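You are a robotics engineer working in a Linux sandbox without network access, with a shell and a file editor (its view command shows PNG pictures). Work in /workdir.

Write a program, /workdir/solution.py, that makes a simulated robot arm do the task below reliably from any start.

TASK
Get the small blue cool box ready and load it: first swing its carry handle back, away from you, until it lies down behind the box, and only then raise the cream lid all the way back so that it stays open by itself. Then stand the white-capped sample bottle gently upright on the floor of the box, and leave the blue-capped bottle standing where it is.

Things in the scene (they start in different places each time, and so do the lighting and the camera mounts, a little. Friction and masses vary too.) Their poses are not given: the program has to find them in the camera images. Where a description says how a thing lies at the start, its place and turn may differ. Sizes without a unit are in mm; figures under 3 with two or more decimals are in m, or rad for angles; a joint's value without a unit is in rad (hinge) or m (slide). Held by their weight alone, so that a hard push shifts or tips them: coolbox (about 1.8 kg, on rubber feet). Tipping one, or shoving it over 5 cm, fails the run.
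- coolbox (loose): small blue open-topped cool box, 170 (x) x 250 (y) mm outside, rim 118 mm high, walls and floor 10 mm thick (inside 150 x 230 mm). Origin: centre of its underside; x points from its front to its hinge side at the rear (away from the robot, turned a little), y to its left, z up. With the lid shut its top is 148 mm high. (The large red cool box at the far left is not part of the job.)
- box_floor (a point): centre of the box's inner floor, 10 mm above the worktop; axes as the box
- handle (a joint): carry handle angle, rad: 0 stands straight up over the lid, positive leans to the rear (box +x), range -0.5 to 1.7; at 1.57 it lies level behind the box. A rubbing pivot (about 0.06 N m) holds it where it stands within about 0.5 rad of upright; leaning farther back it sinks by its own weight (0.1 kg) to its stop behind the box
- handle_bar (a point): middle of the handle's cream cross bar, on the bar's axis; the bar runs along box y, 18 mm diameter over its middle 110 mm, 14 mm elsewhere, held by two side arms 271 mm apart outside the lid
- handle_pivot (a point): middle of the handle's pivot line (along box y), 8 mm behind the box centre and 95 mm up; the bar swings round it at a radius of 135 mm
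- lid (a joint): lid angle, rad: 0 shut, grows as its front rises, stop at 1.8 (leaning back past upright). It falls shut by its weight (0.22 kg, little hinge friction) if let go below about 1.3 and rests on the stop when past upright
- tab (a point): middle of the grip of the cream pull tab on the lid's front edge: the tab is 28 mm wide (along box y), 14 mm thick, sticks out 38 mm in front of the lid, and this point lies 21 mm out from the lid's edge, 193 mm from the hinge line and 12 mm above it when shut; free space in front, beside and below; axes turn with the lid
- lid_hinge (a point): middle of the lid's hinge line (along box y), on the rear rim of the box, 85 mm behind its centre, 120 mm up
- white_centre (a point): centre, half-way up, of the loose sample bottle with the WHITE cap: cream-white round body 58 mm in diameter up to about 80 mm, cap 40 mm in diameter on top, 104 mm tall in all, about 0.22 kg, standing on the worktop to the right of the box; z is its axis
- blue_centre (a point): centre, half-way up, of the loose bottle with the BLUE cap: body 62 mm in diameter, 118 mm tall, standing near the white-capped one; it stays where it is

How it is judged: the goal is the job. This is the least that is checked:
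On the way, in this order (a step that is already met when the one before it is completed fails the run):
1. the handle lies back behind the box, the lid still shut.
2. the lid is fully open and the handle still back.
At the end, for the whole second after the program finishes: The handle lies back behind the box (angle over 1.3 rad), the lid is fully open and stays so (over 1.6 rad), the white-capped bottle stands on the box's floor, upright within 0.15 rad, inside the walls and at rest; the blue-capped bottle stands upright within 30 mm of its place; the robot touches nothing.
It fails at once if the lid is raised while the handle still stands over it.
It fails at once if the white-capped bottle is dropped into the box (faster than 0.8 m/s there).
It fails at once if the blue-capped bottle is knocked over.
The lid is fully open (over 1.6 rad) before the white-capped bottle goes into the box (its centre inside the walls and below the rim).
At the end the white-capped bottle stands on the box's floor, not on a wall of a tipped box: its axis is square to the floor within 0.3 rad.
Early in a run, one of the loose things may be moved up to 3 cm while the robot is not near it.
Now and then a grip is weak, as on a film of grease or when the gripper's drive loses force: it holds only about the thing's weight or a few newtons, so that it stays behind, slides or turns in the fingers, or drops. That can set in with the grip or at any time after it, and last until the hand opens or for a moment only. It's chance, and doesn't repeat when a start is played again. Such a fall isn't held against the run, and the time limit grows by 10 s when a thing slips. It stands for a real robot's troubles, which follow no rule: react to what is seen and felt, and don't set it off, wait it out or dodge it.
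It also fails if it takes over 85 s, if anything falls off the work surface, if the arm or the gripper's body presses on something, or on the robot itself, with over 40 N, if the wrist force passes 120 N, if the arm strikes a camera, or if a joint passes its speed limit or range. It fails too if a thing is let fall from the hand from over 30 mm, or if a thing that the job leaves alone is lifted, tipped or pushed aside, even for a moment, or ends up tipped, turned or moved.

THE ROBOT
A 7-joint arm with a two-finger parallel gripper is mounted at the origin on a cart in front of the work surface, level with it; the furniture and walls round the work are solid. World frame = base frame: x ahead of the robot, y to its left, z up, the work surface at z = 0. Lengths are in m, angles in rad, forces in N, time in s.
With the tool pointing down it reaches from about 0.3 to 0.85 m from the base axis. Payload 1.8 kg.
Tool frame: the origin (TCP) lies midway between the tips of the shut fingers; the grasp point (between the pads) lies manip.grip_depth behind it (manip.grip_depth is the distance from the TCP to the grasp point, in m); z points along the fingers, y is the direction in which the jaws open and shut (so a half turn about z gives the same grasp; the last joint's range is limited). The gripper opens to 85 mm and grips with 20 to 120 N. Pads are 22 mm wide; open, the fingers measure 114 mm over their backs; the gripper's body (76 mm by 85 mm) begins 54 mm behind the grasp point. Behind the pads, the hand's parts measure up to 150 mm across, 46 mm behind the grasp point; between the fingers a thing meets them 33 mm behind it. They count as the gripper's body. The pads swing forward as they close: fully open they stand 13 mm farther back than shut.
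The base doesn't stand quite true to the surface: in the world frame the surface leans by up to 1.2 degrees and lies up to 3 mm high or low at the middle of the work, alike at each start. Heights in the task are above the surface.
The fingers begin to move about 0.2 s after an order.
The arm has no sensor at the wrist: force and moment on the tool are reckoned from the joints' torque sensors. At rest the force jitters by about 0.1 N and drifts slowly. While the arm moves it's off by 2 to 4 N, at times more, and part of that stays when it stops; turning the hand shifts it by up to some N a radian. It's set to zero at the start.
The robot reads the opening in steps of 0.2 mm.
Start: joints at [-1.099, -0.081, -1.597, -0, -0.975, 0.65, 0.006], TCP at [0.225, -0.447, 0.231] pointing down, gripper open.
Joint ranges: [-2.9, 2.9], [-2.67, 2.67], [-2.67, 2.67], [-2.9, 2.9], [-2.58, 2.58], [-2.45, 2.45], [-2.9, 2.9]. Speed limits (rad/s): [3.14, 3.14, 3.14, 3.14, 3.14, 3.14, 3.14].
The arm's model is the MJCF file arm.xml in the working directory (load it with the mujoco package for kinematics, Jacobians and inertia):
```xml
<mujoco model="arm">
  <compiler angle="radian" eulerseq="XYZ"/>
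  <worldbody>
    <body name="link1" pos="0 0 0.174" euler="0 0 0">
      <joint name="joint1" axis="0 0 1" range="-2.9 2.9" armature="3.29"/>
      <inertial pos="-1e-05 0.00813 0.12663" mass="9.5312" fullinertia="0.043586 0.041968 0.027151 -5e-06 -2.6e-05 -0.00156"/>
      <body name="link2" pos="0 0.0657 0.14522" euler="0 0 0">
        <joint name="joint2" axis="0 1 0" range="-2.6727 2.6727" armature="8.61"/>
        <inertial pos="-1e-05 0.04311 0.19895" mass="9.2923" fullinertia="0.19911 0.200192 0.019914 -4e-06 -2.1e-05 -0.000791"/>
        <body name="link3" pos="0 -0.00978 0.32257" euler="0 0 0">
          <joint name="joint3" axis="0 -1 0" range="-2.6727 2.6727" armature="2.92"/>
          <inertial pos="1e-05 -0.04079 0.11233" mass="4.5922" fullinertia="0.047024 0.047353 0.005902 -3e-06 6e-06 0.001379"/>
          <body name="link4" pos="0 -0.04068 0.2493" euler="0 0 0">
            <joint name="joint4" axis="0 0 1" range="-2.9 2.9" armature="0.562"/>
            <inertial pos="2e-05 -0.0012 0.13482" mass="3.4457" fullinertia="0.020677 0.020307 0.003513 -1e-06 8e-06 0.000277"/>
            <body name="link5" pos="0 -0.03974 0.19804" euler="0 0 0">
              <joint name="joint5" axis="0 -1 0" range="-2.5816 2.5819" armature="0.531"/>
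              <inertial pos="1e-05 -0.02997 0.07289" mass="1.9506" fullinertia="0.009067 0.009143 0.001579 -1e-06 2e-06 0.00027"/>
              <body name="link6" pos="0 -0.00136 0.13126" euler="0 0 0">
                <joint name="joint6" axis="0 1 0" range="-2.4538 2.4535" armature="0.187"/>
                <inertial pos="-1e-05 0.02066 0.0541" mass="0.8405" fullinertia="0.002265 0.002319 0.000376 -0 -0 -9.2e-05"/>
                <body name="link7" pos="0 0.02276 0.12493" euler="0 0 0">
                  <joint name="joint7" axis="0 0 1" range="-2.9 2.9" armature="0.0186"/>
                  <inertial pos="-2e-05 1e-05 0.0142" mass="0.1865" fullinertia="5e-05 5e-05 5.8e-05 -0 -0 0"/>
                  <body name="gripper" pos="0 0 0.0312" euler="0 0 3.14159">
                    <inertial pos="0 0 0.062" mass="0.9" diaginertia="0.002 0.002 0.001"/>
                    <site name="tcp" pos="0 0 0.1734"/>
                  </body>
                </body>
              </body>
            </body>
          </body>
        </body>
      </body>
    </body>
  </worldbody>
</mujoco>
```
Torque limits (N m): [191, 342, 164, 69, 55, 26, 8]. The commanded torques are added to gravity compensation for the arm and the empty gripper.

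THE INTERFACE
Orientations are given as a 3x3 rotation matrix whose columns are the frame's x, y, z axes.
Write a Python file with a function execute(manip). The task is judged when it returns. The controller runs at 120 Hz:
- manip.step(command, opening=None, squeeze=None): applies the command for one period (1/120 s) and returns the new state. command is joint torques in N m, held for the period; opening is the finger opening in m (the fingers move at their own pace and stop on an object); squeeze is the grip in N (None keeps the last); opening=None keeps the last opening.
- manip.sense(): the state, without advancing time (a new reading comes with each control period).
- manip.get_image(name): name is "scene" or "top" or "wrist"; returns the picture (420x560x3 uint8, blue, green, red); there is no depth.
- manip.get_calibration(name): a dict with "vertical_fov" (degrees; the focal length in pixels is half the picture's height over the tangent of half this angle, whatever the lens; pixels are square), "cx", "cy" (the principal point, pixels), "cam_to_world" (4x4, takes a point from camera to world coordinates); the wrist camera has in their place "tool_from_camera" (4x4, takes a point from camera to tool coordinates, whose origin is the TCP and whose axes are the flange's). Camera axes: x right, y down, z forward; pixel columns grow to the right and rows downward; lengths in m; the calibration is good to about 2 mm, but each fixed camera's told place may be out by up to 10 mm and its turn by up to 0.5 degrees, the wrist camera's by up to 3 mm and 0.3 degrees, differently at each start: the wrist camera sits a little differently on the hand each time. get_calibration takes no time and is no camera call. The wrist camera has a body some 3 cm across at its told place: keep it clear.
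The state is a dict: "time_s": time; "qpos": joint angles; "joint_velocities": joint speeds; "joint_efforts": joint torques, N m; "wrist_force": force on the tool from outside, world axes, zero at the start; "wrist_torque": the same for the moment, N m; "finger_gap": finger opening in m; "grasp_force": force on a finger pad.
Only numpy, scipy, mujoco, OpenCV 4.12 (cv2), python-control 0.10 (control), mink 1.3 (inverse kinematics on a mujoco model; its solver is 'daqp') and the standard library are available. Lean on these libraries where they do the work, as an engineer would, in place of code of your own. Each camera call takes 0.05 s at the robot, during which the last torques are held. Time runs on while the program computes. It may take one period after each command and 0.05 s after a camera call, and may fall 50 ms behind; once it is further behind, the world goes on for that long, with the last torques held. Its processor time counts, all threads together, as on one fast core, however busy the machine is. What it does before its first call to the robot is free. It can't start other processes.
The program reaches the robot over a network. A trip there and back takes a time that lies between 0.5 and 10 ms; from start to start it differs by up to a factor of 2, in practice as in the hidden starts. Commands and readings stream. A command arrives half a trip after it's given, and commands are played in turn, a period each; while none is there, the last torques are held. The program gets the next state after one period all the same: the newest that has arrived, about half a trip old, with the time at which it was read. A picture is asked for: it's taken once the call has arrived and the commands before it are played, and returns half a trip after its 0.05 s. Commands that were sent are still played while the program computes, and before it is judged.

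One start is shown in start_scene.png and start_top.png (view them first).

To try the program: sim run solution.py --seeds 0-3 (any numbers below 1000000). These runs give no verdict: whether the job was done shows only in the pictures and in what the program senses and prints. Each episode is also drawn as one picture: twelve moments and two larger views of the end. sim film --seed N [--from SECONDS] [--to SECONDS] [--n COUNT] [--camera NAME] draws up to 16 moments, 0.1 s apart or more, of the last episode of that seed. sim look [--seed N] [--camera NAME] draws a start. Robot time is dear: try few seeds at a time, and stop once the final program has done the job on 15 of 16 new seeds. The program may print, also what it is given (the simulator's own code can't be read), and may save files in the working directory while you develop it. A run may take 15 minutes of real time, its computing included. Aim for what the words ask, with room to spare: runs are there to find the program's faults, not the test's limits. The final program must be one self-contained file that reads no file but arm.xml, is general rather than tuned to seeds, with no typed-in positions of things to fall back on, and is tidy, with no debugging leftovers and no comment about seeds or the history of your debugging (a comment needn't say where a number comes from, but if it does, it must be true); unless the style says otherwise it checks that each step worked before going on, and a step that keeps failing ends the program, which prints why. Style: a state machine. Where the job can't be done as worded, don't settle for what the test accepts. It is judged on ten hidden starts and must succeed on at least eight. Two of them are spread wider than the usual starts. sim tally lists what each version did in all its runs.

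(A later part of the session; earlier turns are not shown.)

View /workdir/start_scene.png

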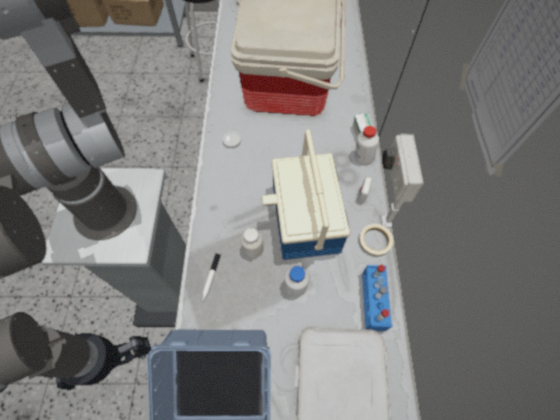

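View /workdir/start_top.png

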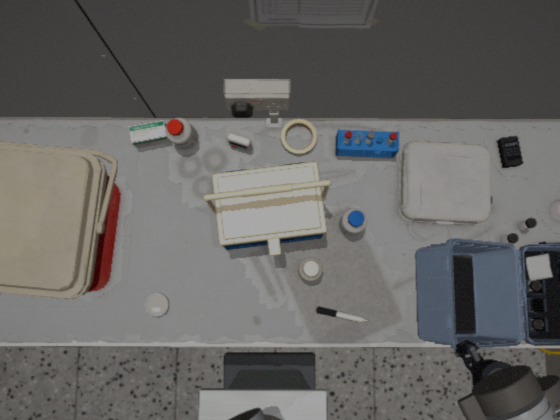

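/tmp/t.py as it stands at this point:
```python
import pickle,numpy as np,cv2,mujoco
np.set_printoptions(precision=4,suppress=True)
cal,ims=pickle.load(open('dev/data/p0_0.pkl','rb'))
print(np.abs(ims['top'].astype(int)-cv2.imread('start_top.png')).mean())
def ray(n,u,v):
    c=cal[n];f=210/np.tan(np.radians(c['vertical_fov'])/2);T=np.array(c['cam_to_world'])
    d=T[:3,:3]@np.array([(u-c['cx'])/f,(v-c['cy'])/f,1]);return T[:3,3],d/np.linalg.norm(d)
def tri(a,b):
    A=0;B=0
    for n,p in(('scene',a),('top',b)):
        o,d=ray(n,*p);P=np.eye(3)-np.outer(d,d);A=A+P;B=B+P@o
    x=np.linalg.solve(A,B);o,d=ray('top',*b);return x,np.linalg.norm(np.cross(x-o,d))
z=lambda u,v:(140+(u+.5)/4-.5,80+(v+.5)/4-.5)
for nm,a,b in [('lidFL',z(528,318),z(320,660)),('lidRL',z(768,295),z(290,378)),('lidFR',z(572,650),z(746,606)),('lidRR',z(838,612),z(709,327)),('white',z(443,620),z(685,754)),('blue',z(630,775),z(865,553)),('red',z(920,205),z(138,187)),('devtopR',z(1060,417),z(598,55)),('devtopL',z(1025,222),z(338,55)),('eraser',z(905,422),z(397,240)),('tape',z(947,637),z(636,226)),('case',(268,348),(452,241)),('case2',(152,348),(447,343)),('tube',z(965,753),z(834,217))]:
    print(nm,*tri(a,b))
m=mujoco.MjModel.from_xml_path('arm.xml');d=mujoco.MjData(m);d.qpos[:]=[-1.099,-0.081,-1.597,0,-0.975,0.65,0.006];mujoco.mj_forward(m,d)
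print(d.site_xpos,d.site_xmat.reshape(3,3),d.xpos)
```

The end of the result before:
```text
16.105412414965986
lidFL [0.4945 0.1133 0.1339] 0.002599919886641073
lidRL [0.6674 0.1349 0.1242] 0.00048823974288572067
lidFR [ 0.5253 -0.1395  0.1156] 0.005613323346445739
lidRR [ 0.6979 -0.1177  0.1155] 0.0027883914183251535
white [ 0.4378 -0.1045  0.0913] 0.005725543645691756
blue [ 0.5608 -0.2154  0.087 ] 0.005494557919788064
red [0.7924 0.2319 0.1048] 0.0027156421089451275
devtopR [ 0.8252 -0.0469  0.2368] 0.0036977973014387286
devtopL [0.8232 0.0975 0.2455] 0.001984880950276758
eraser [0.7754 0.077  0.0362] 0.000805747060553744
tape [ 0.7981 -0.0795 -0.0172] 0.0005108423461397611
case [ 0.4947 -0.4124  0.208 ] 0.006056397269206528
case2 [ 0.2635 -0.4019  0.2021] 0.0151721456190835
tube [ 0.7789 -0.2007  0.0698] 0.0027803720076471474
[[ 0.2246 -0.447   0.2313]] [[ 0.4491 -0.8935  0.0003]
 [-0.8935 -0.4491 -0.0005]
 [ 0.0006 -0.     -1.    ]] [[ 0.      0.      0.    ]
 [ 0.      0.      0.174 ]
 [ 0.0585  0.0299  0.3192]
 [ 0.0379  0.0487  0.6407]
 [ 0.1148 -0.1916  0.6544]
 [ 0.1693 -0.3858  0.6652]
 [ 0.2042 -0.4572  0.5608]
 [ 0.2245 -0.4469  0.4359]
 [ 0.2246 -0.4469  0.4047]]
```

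```bash
cd /workdir; cat > dev/probe1.py <<'E'
import numpy as np, cv2, pickle, time, os, mujoco, mink
from scipy.spatial.transform import Rotation as Rot, Slerp
DT=1/120
def down(yaw,pitch=0):
    return Rot.from_euler('ZY',[yaw,-pitch]).as_matrix()@np.diag([1.,-1,-1])
m=mujoco.MjModel.from_xml_path('arm.xml'); d=mujoco.MjData(m)
class Arm:
    def __init__(s,manip):
        s.manip=manip; s.st=manip.sense(); s.q=s.st['qpos'].copy(); s.v=np.zeros(7)
        s.cfg=mink.Configuration(m,s.q)
        s.task=mink.FrameTask('tcp','site',1.0,0.5,lm_damping=0.0)
        s.post=mink.PostureTask(m,cost=[1e-3,1e-2,1e-2,3e-2,1e-2,1e-2,1e-3],gain=0.02); s.post.set_target(s.q)
        s.lim=[mink.ConfigurationLimit(m)]
        T=s.cfg.get_transform_frame_to_world('tcp','site'); s.p=T.translation().copy(); s.R=T.rotation().as_matrix()
        s.I=np.zeros(7); s.log=[]; s.M=np.zeros((7,7))
    def tick(s,p,R,opening=None):
        s.p,s.R=p,R
        s.task.set_target(mink.SE3.from_rotation_and_translation(mink.SO3.from_matrix(R),p))
        v=mink.solve_ik(s.cfg,[s.task,s.post],DT,'daqp',damping=1e-5,limits=s.lim)
        s.cfg.integrate_inplace(v,DT)
        a=(v-s.v)/DT
        e=s.q-s.st['qpos']-s.v*DT; de=s.v-s.st['joint_velocities']
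        s.q=s.cfg.q.copy(); s.v=v
        d.qpos[:]=s.st['qpos']; d.qvel[:]=v; mujoco.mj_forward(m,d); mujoco.mj_fullM(m,d,s.M) if NEW else mujoco.mj_fullM(m,s.M,d.qM)
        w=20
        s.I+=s.M@(w*w*4*e)*DT
        tau=s.M@(a+w*w*e+1.6*w*de)+s.I+d.qfrc_bias
        s.st=s.manip.step(tau,opening)
        s.log.append((dict(s.st),tau,s.q,v,a,p))
    def move(s,p,R,T):
        p0=s.p; sl=Slerp([0,1],Rot.from_matrix([s.R,R])); n=int(T/DT); u=np.arange(1,n+1)/n; u=u**3*(10-15*u+6*u*u)
        Rs=sl(np.clip(u,0,1)).as_matrix()
        for k in range(n): s.tick(p0+(np.array(p)-p0)*u[k],Rs[k])
    def hold(s,T,opening=None):
        for k in range(int(T/DT)): s.tick(s.p,s.R,opening)
m.opt.gravity[:]=0
try:
    mujoco.mj_fullM(m,d,np.zeros((7,7))); NEW=True
except TypeError: NEW=False
def execute(manip):
    cal={n:manip.get_calibration(n) for n in ['scene','top','wrist']}
    a=Arm(manip); shots=[]
    def shot(names):
        shots.append(({n:manip.get_image(n) for n in names},dict(manip.sense())))
    shot(['scene','top'])
    a.hold(0.1)
    a.move(a.p+[0,0,0.13],a.R,0.9)
    a.move([0.47,-0.18,0.34],down(0),1.5); a.hold(0.4); shot(['wrist'])
    a.move([0.57,0.06,0.36],down(0),1.3); a.hold(0.4); shot(['wrist','scene','top'])
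    a.move([0.48,0.06,0.30],down(0,0.3),1.0); a.hold(0.8,0.0); shot(['wrist'])
    k=len(os.listdir('dev/data'))
    pickle.dump((cal,shots,a.log),open(f'dev/data/p1_{k}.pkl','wb'))
E
python - <<'E'
import sys; sys.path.insert(0,'dev')
import probe1 as P, numpy as np, mujoco, time, pickle
print(mujoco.__version__,P.NEW)
np.set_printoptions(precision=3,suppress=True)
class Fake:
    def __init__(s):
        s.m=mujoco.MjModel.from_xml_path('arm.xml'); s.m.opt.gravity[:]=0; s.m.opt.timestep=1/480; s.d=mujoco.MjData(s.m); s.d.qpos[:]=[-1.099,-0.081,-1.597,0,-0.975,0.65,0.006]; s.u=np.zeros(7);s.mx=0
    def sense(s): return dict(qpos=s.d.qpos.copy(),joint_velocities=s.d.qvel.copy(),time_s=s.d.time)
    def step(s,t,o=None):
        s.d.qfrc_applied[:]=s.u; s.u=t
        for i in range(4): mujoco.mj_step(s.m,s.d)
        s.mx=np.maximum(s.mx,abs(s.d.qvel))
        return s.sense()
    def get_calibration(s,n): return None
    def get_image(s,n): print(s.d.qpos,s.d.site_xpos,s.mx)
t=time.time();P.execute(Fake());print(time.time()-t)
E
rm dev/data/p1_*
```

```text
3.10.0 True
[-1.099 -0.081 -1.597  0.    -0.975  0.65   0.006] [[0. 0. 0.]] 0
[-1.099 -0.081 -1.597  0.    -0.975  0.65   0.006] [[0. 0. 0.]] 0
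[-0.359 -0.075 -1.379 -0.    -1.016  0.822 -0.36 ] [[ 0.47 -0.18  0.34]] [0.966 0.221 0.539 0.    0.117 0.419 0.413]
[ 0.11   0.121 -1.159  0.    -0.927  0.934  0.11 ] [[0.57 0.06 0.36]] [0.966 0.346 0.539 0.    0.151 0.419 0.69 ]
[ 0.11   0.121 -1.159  0.    -0.927  0.934  0.11 ] [[0.57 0.06 0.36]] [0.966 0.346 0.539 0.    0.151 0.419 0.69 ]
[ 0.11   0.121 -1.159  0.    -0.927  0.934  0.11 ] [[0.57 0.06 0.36]] [0.966 0.346 0.539 0.    0.151 0.419 0.69 ]
[ 0.179 -0.451 -1.801 -0.053 -1.019  0.478  0.175] [[0.48 0.06 0.3 ]] [0.966 1.055 1.192 0.102 0.152 0.845 0.69 ]
0.11580681800842285
```

```bash
cd /workdir; time sim run dev/probe1.py --seeds 0-3; ls dev/data; cat > /tmp/t.py <<'E'
import pickle,numpy as np,cv2,glob
rows=[]
for f in sorted(glob.glob('dev/data/p1_*')):
    cal,shots,log=pickle.load(open(f,'rb'))
    rows.append(np.hstack([shots[1][0]['wrist'],shots[2][0]['wrist'],shots[3][0]['wrist'],shots[2][0]['scene']]))
    print(np.round(cal['wrist']['tool_from_camera'],4).tolist(),cal['wrist']['vertical_fov'],np.array(cal['top']['cam_to_world'])[:3,3],np.array(cal['scene']['cam_to_world'])[:3,3])
cv2.imwrite('/tmp/a.png',np.vstack(rows))
E
python /tmp/t.py
```

View /tmp/a.png

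```text
seed 0: ran (8.06 s)
  peaks (forces smoothed over 0.04 s; joint_speed as a share of its limit): {'wrist_N': 1.79, 'joint_speed': 0.38}
seed 1: ran (8.07 s)
  peaks (forces smoothed over 0.04 s; joint_speed as a share of its limit): {'wrist_N': 1.81, 'joint_speed': 0.38}
seed 2: ran (8.06 s)
  peaks (forces smoothed over 0.04 s; joint_speed as a share of its limit): {'wrist_N': 1.77, 'joint_speed': 0.38}
seed 3: ran (8.06 s)
  peaks (forces smoothed over 0.04 s; joint_speed as a share of its limit): {'wrist_N': 1.79, 'joint_speed': 0.38}
seed 0 drawn, picture: /workdir/pics/film_5_0.png
seed 1 drawn, picture: /workdir/pics/film_5_1.png
seed 2 drawn, picture: /workdir/pics/film_5_2.png
seed 3 drawn, picture: /workdir/pics/film_5_3.png
4 run
p0_0.pkl
p1_1.pkl
p1_2.pkl
p1_3.pkl
p1_4.pkl
[[0.0, -0.9461, -0.324, 0.0833], [1.0, -0.0002, 0.0006, -0.0062], [-0.0006, -0.324, 0.9461, -0.1417], [0.0, 0.0, 0.0, 1.0]] 52.862977379127855 [ 0.40580028 -0.01224856  1.46084309] [ 0.53802283 -0.53000696  1.00683162]
[[0.0, -0.9461, -0.324, 0.0833], [1.0, -0.0002, 0.0006, -0.0062], [-0.0006, -0.324, 0.9461, -0.1417], [0.0, 0.0, 0.0, 1.0]] 52.862977379127855 [ 0.40061177 -0.02153357  1.45332233] [ 0.55592134 -0.51047184  1.00535964]
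[[0.0, -0.9461, -0.324, 0.0833], [1.0, -0.0002, 0.0006, -0.0062], [-0.0006, -0.324, 0.9461, -0.1417], [0.0, 0.0, 0.0, 1.0]] 52.862977379127855 [ 0.40523893 -0.03077048  1.48085229] [ 0.54295166 -0.51437985  1.01578606]
[[0.0, -0.9461, -0.324, 0.0833], [1.0, -0.0002, 0.0006, -0.0062], [-0.0006, -0.324, 0.9461, -0.1417], [0.0, 0.0, 0.0, 1.0]] 52.862977379127855 [ 0.39046786 -0.03051167  1.48681054] [ 0.5320868  -0.52702059  1.01143109]

real	0m17.242s
user	0m0.022s
sys	0m0.009s
```

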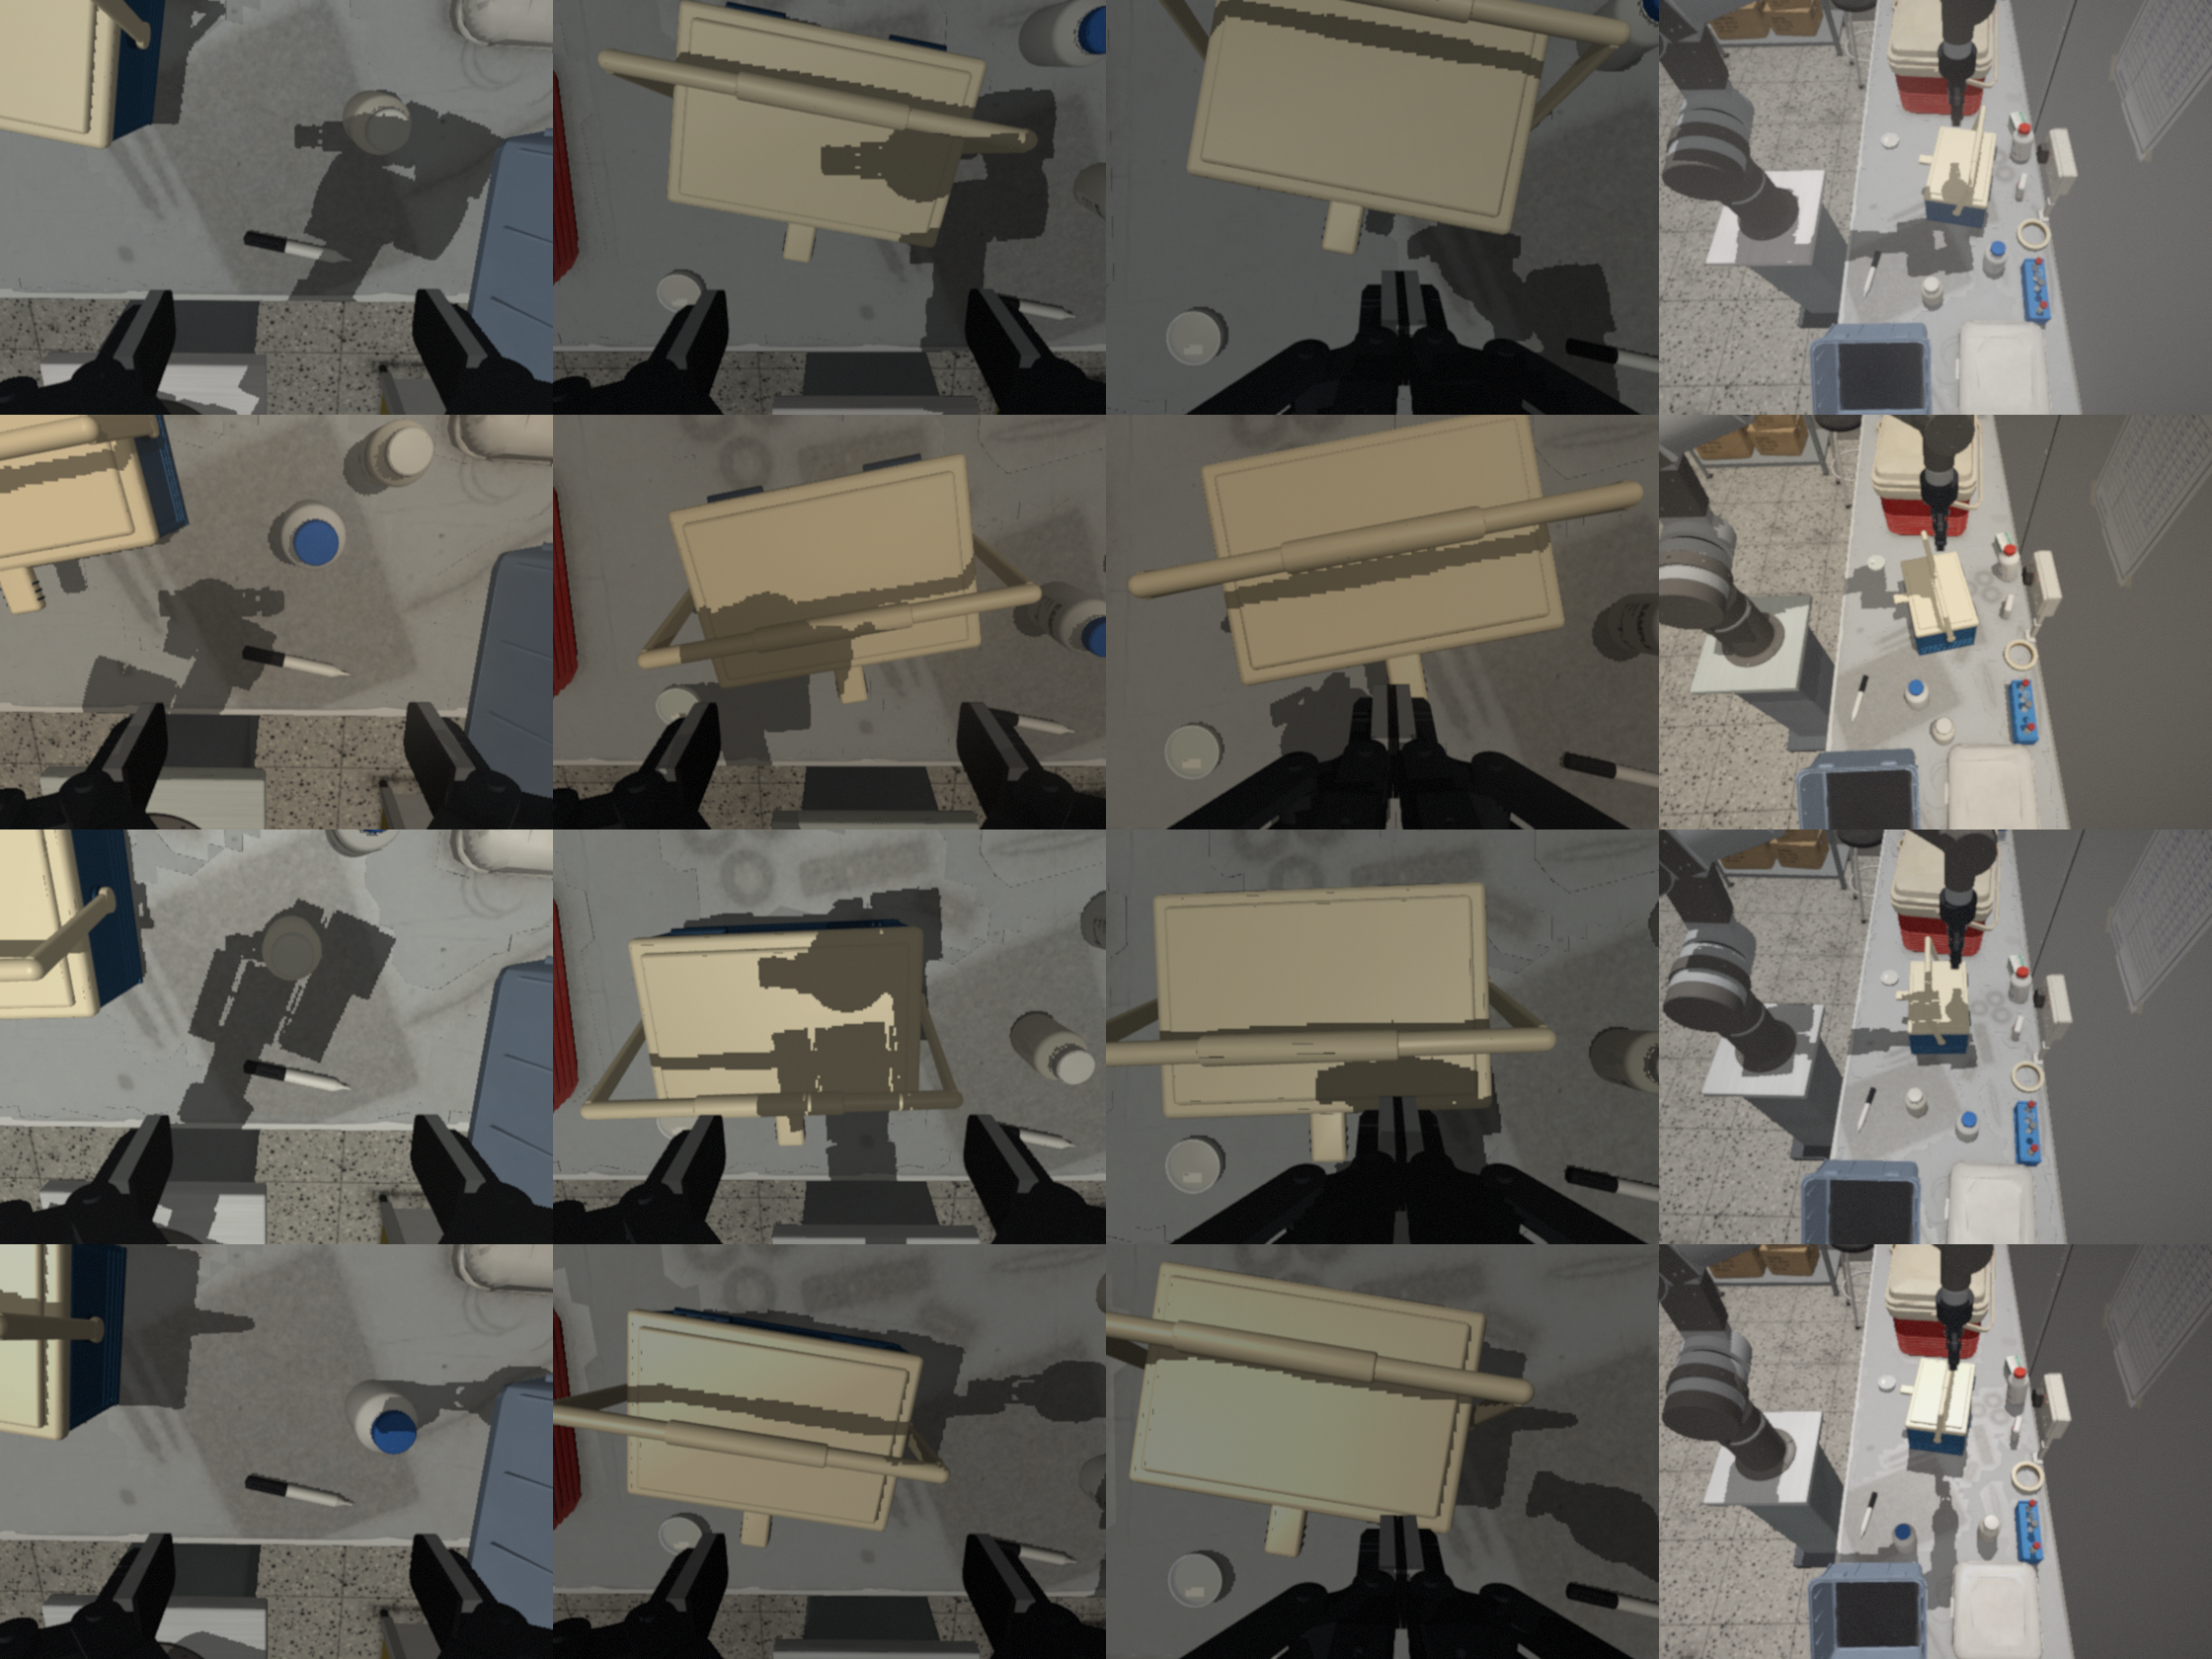

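```bash
cd /workdir; cat > dev/plot.py <<'E'
import numpy as np,cv2
COL=[(255,0,0),(0,160,0),(0,0,255),(200,0,200),(0,160,200),(160,160,0),(0,0,0)]
def plot(t,panels,out,W=1700,H=220):
    ims=[]
    for name,Y in panels:
        Y=np.asarray(Y,float).reshape(len(t),-1); im=np.full((H,W,3),255,np.uint8); lo,hi=Y.min(),Y.max(); hi+=1e-9
        X=(t-t[0])/(t[-1]-t[0])*(W-1); fy=lambda y:(H-8-(y-lo)/(hi-lo)*(H-24))
        for s in range(int(t[0])+1,int(t[-1])+1):
            x=int((s-t[0])/(t[-1]-t[0])*(W-1)); cv2.line(im,(x,0),(x,H),(225,)*3); cv2.putText(im,str(s),(x,H-2),0,.35,(90,)*3)
        cv2.line(im,(0,int(fy(0))),(W,int(fy(0))),(180,)*3)
        for j in range(Y.shape[1]): cv2.polylines(im,[np.c_[X,fy(Y[:,j])].astype(np.int32)],False,COL[j%7])
        cv2.putText(im,f'{name} [{lo:.4g},{hi:.4g}]',(4,12),0,.5,(0,0,0)); im[-1]=0; ims.append(im)
    cv2.imwrite(out,np.vstack(ims))
E
cat > /tmp/t.py <<'E'
import pickle,numpy as np,cv2,glob,sys,mujoco
sys.path.insert(0,'dev'); from plot import plot
np.set_printoptions(precision=3,suppress=True)
m=mujoco.MjModel.from_xml_path('arm.xml');d=mujoco.MjData(m)
rows=[]
for f in sorted(glob.glob('dev/data/p1_*')):
    cal,shots,log=pickle.load(open(f,'rb'))
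    g=lambda k:np.array([l[0][k] for l in log]); t=g('time_s'); q=g('qpos'); v=g('joint_velocities')
    tau,qr,vr,ar,p=[np.array([l[i] for l in log]) for i in range(1,6)]
    P=[];res=[];eff=[]
    for i in range(len(t)):
        d.qpos[:]=q[i];d.qvel[:]=0;mujoco.mj_forward(m,d);P.append(d.site_xpos[0].copy());M=np.zeros((7,7));mujoco.mj_fullM(m,d,M);res.append(tau[i]-M@ar[i]);eff.append(log[i][0]['joint_efforts']-d.qfrc_bias)
    res=np.array(res)
    for j in range(7):
        k=abs(v[:,j])>0.03
        if k.sum()>20: print(j,np.linalg.lstsq(np.c_[np.sign(v[k,j]),v[k,j],np.ones(k.sum())],res[k,j],rcond=None)[0],end=' ')
    print()
    r=[]
    for im in [shots[1][0]['wrist'],shots[2][0]['wrist'],shots[0][0]['top'],shots[0][0]['scene']]:
        L=np.log(cv2.GaussianBlur(im.astype(np.float32),(0,0),1)+6); c=(L[...,2]+L[...,1])/2-L[...,0]
        r.append(np.clip(100+300*c,0,255).astype(np.uint8))
    rows.append(np.hstack(r))
cv2.imwrite('/tmp/b.png',np.vstack(rows))
plot(t,[('qerr',qr-q),('perr',p-np.array(P)),('v',v),('res',res),('res wrist',res[:,3:]),('eff',eff),('F',g('wrist_force')),('gap',g('finger_gap')),('gf',g('grasp_force'))],'/tmp/a.png',H=180)
E
python /tmp/t.py
```

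View /tmp/a.png

View /tmp/b.png

```text
0 [4.007 5.509 4.007] 1 [16.959  2.931 -0.515] 2 [10.054  5.031 -0.2  ] 3 [ 1.323  2.185 -1.323] 4 [ 2.554  1.092 -0.076] 5 [0.936 0.479 0.021] 6 [0.371 0.209 0.001] 
0 [4.006 5.514 4.006] 1 [16.98   2.905 -0.506] 2 [10.062  5.018 -0.203] 3 [ 1.327  2.091 -1.327] 4 [ 2.557  1.073 -0.076] 5 [0.935 0.48  0.021] 6 [0.371 0.208 0.001] 
0 [4.008 5.507 4.008] 1 [16.975  2.893 -0.525] 2 [10.057  5.026 -0.201] 3 [ 1.322  2.212 -1.322] 4 [ 2.557  1.069 -0.076] 5 [0.936 0.48  0.021] 6 [0.371 0.208 0.001] 
0 [4.006 5.513 4.006] 1 [16.958  2.934 -0.517] 2 [10.058  5.023 -0.202] 3 [ 1.327  2.107 -1.327] 4 [ 2.561  1.031 -0.076] 5 [0.935 0.48  0.021] 6 [0.371 0.208 0.001]
```

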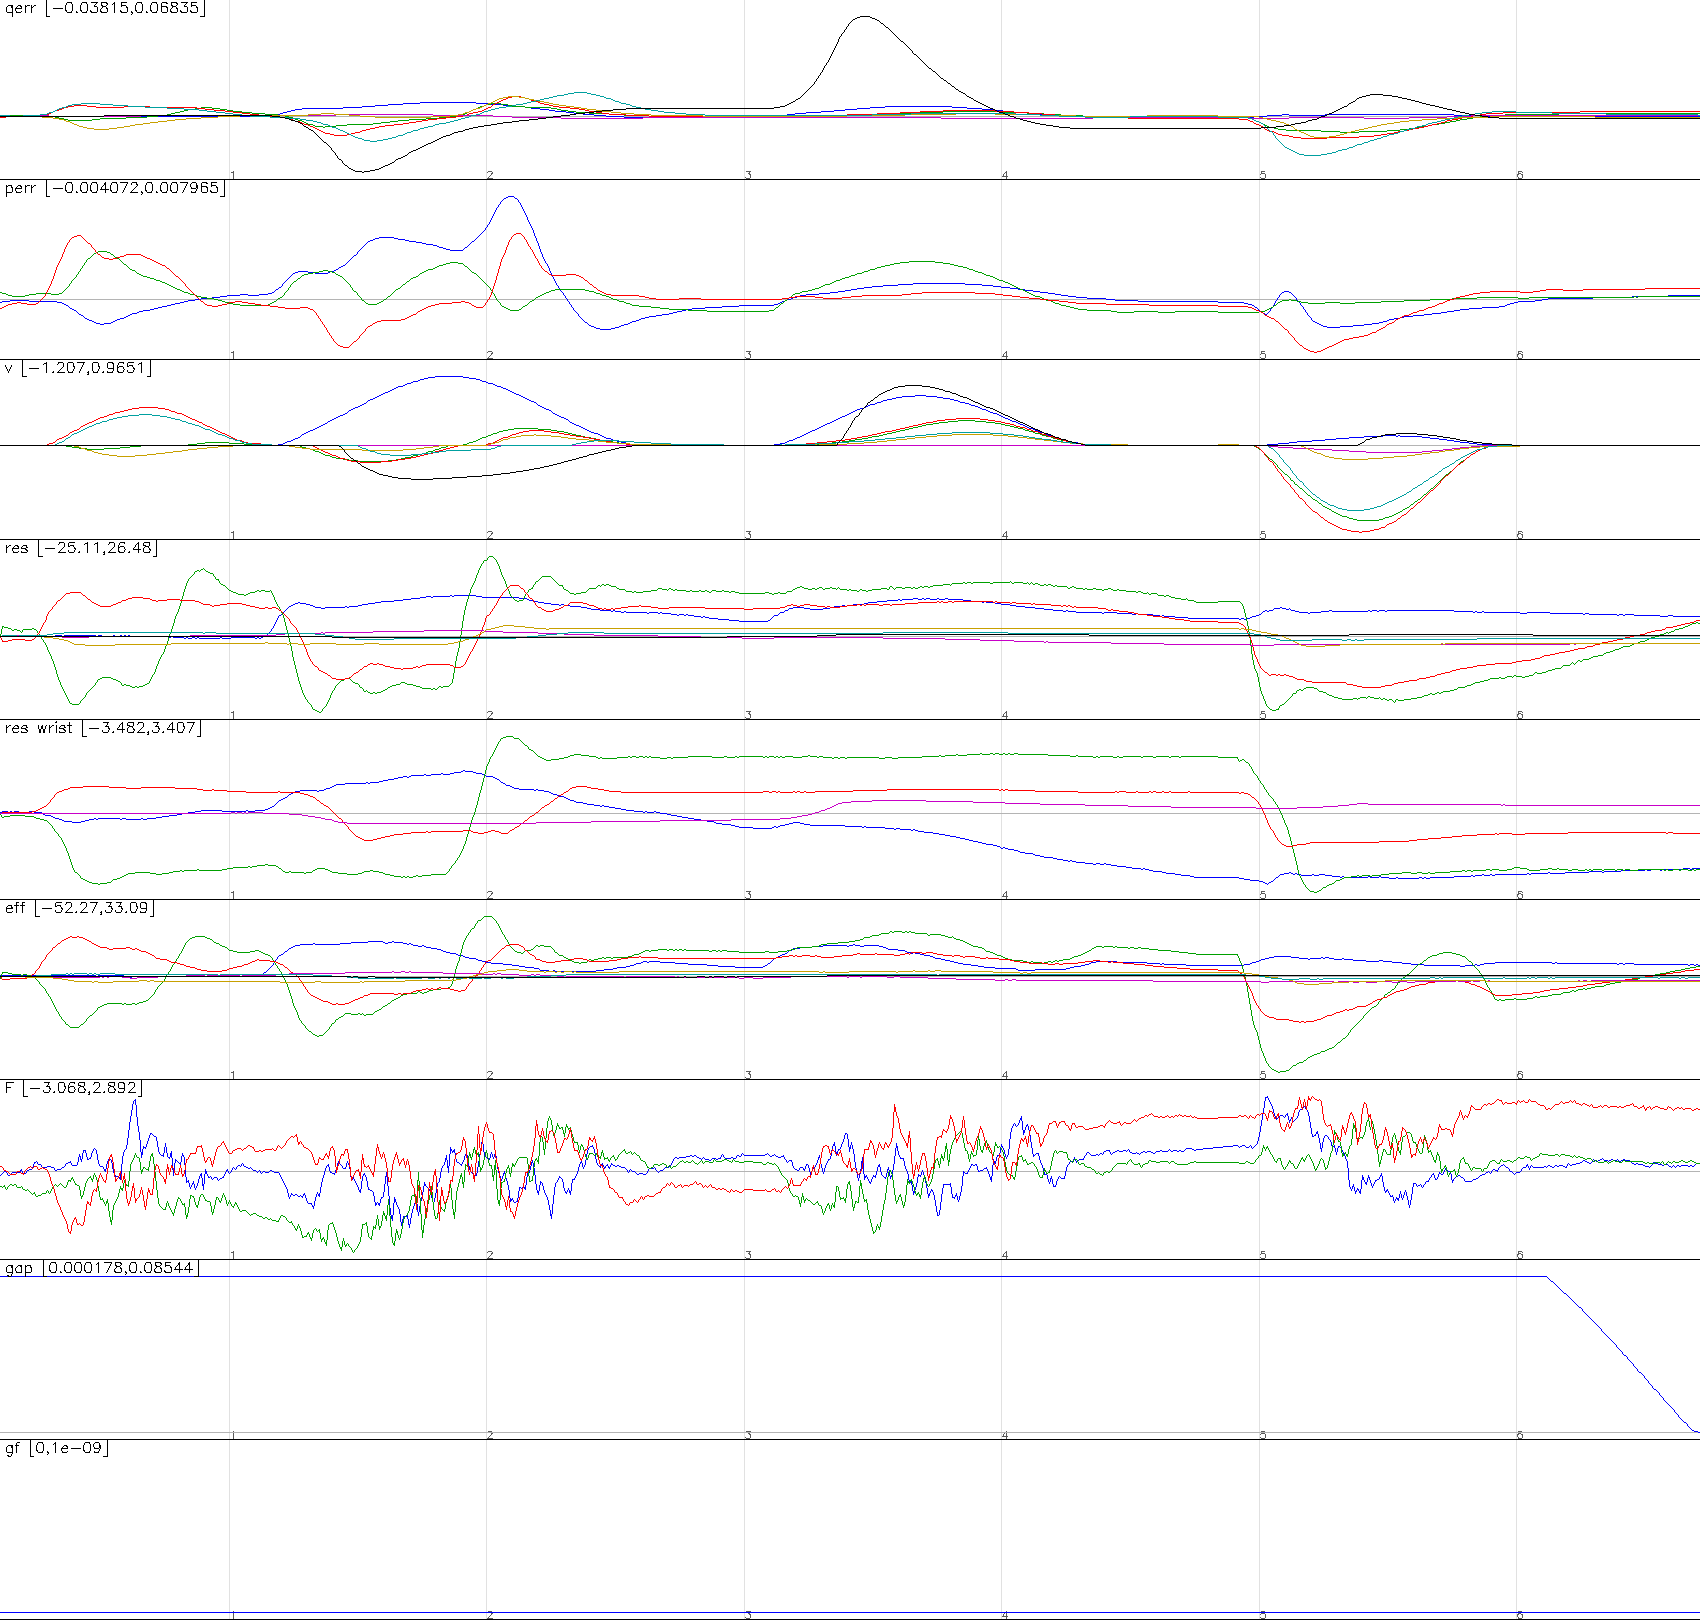

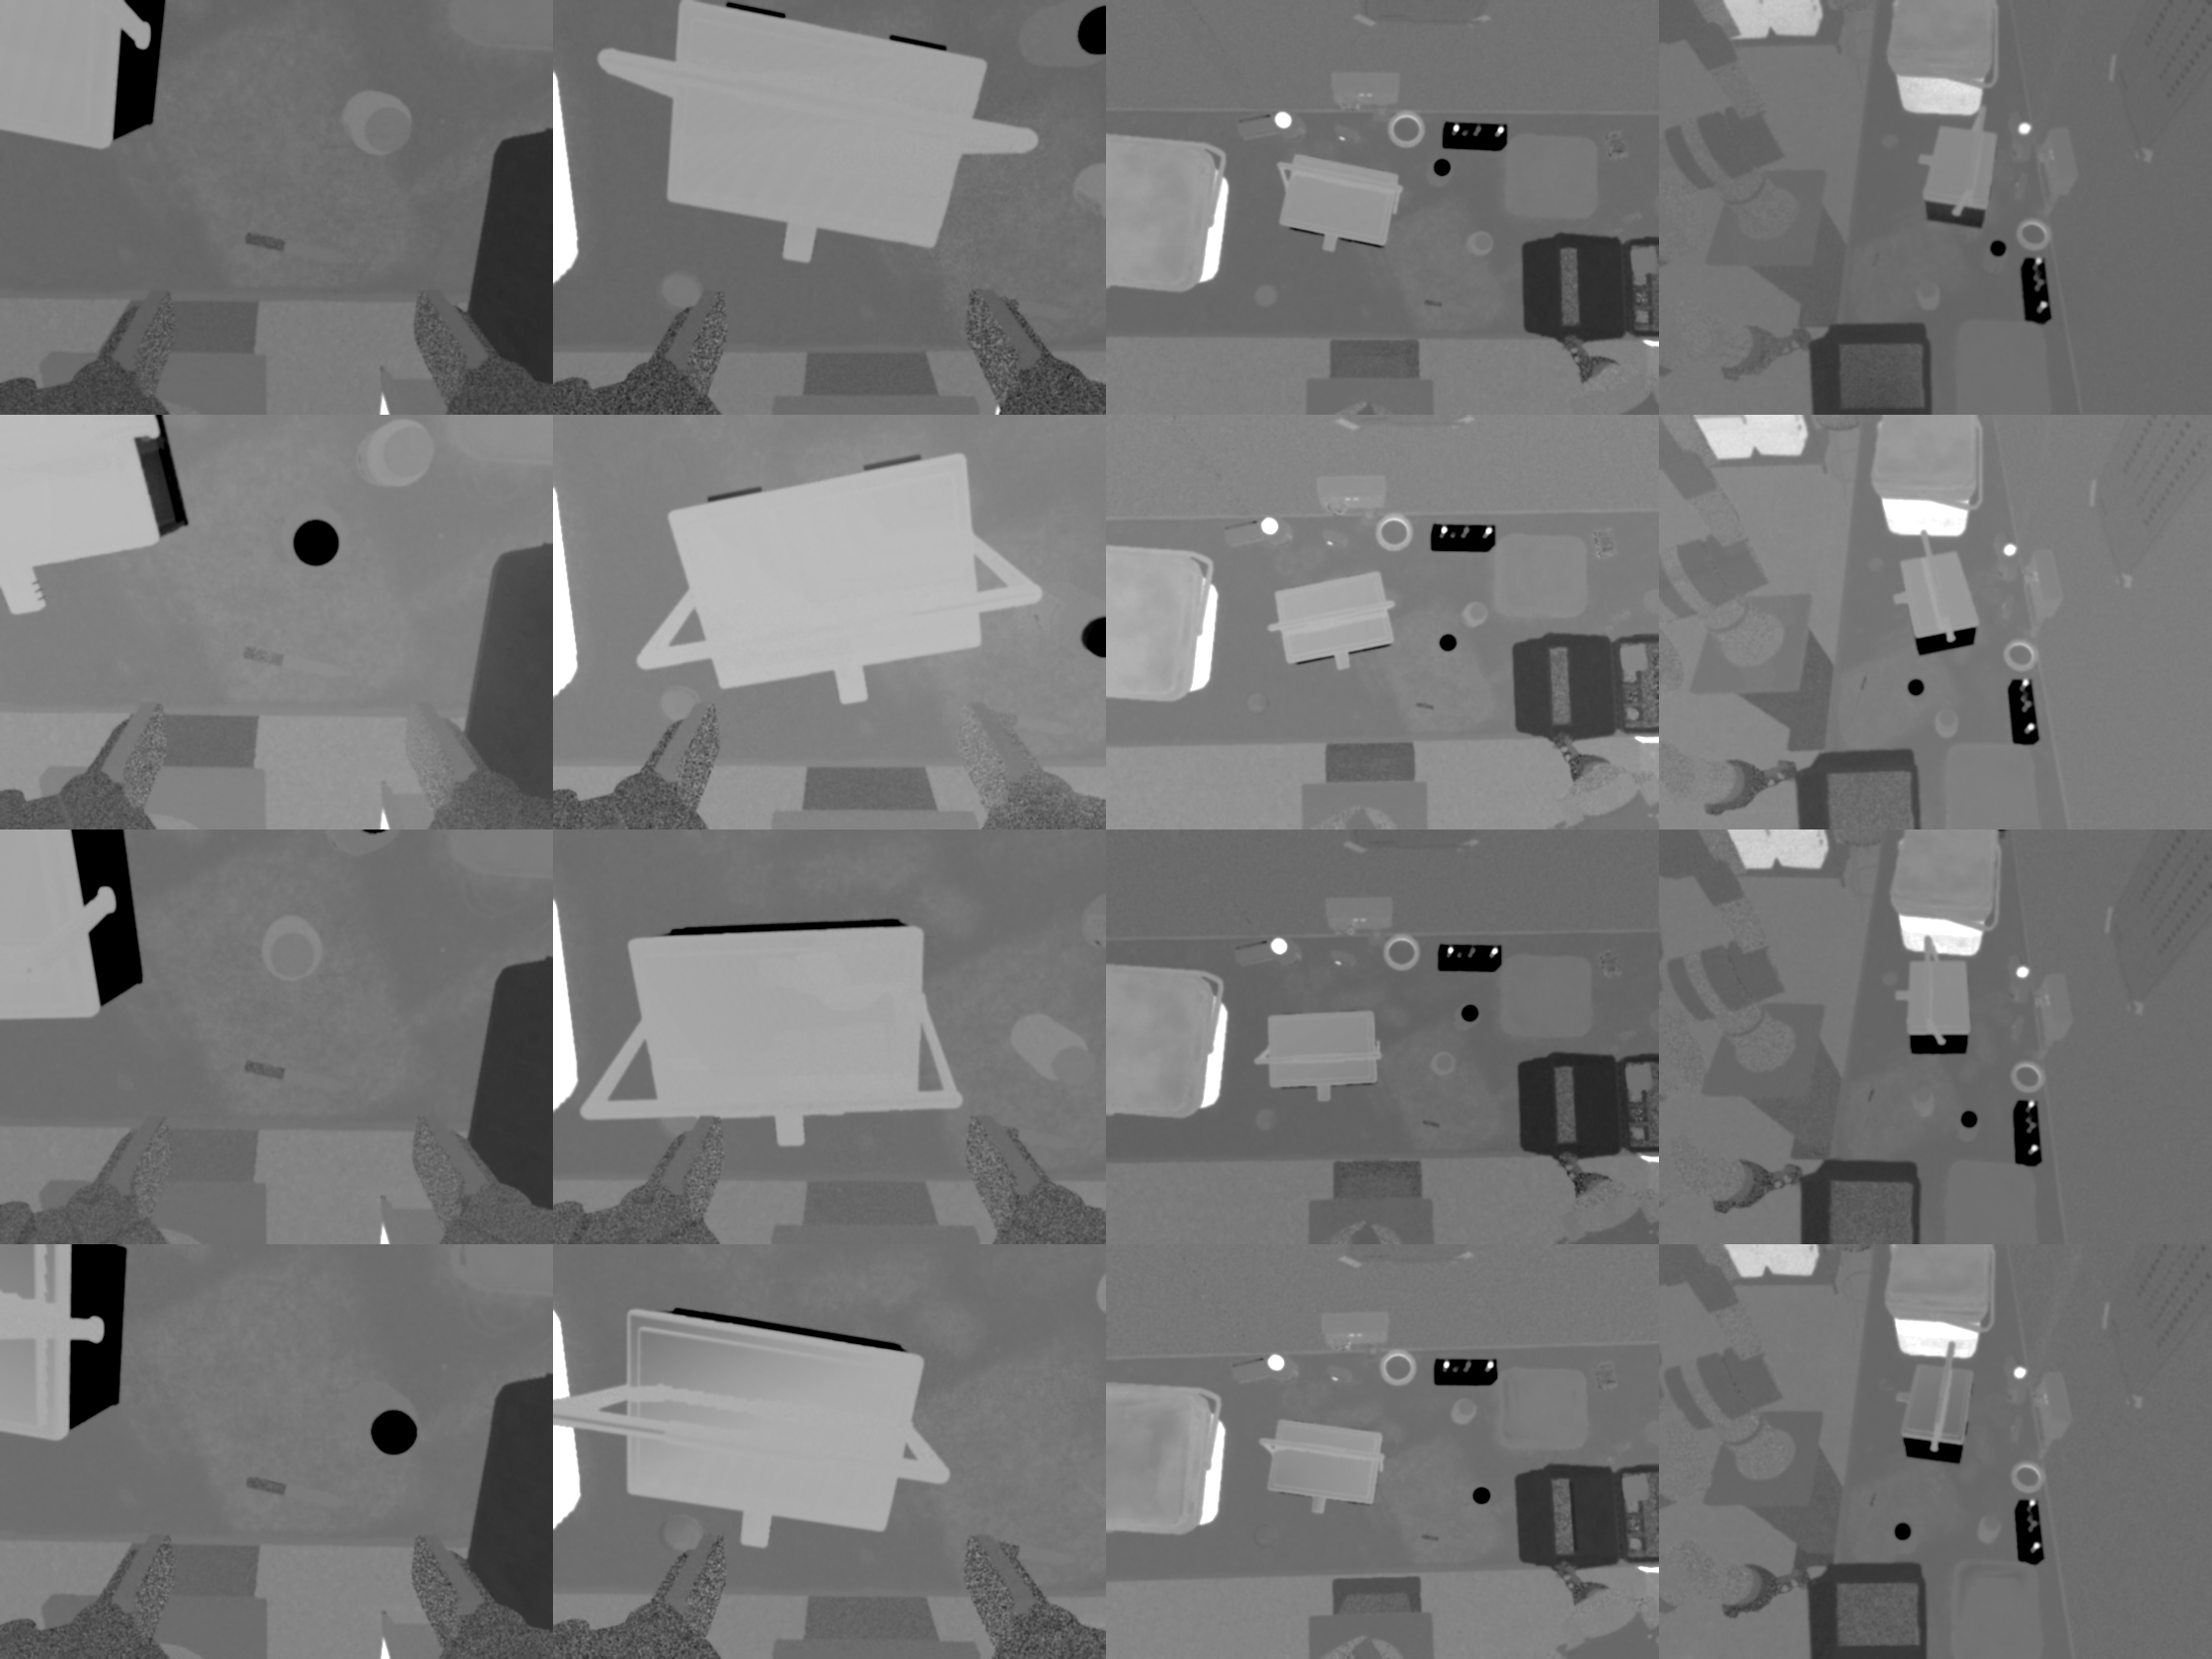

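```bash
cd /workdir; cat > /tmp/t.py <<'E'
import pickle,numpy as np,cv2,glob
D=[pickle.load(open(f,'rb')) for f in sorted(glob.glob('dev/data/p1_*'))]
a=D[1][1][1][0]['wrist'][0:220,0:220]; b=D[1][1][1][0]['wrist'][0:220,260:480]; c=D[2][1][2][0]['wrist'][140:360,340:560]; d=D[2][1][1][0]['wrist'][0:220,0:220]
e=D[1][1][0][0]['scene'][200:310,230:340]; f=D[0][1][3][0]['wrist'][160:380,180:400]
ims=[cv2.resize(cv2.convertScaleAbs(i,alpha=1.3 if i is not e else 1),(660,660),interpolation=cv2.INTER_CUBIC) for i in(a,b,c,d,e,f)]
cv2.imwrite('/tmp/a.png',np.vstack([np.hstack(ims[:3]),np.hstack(ims[3:])]))
E
python /tmp/t.py
```

View /tmp/a.png

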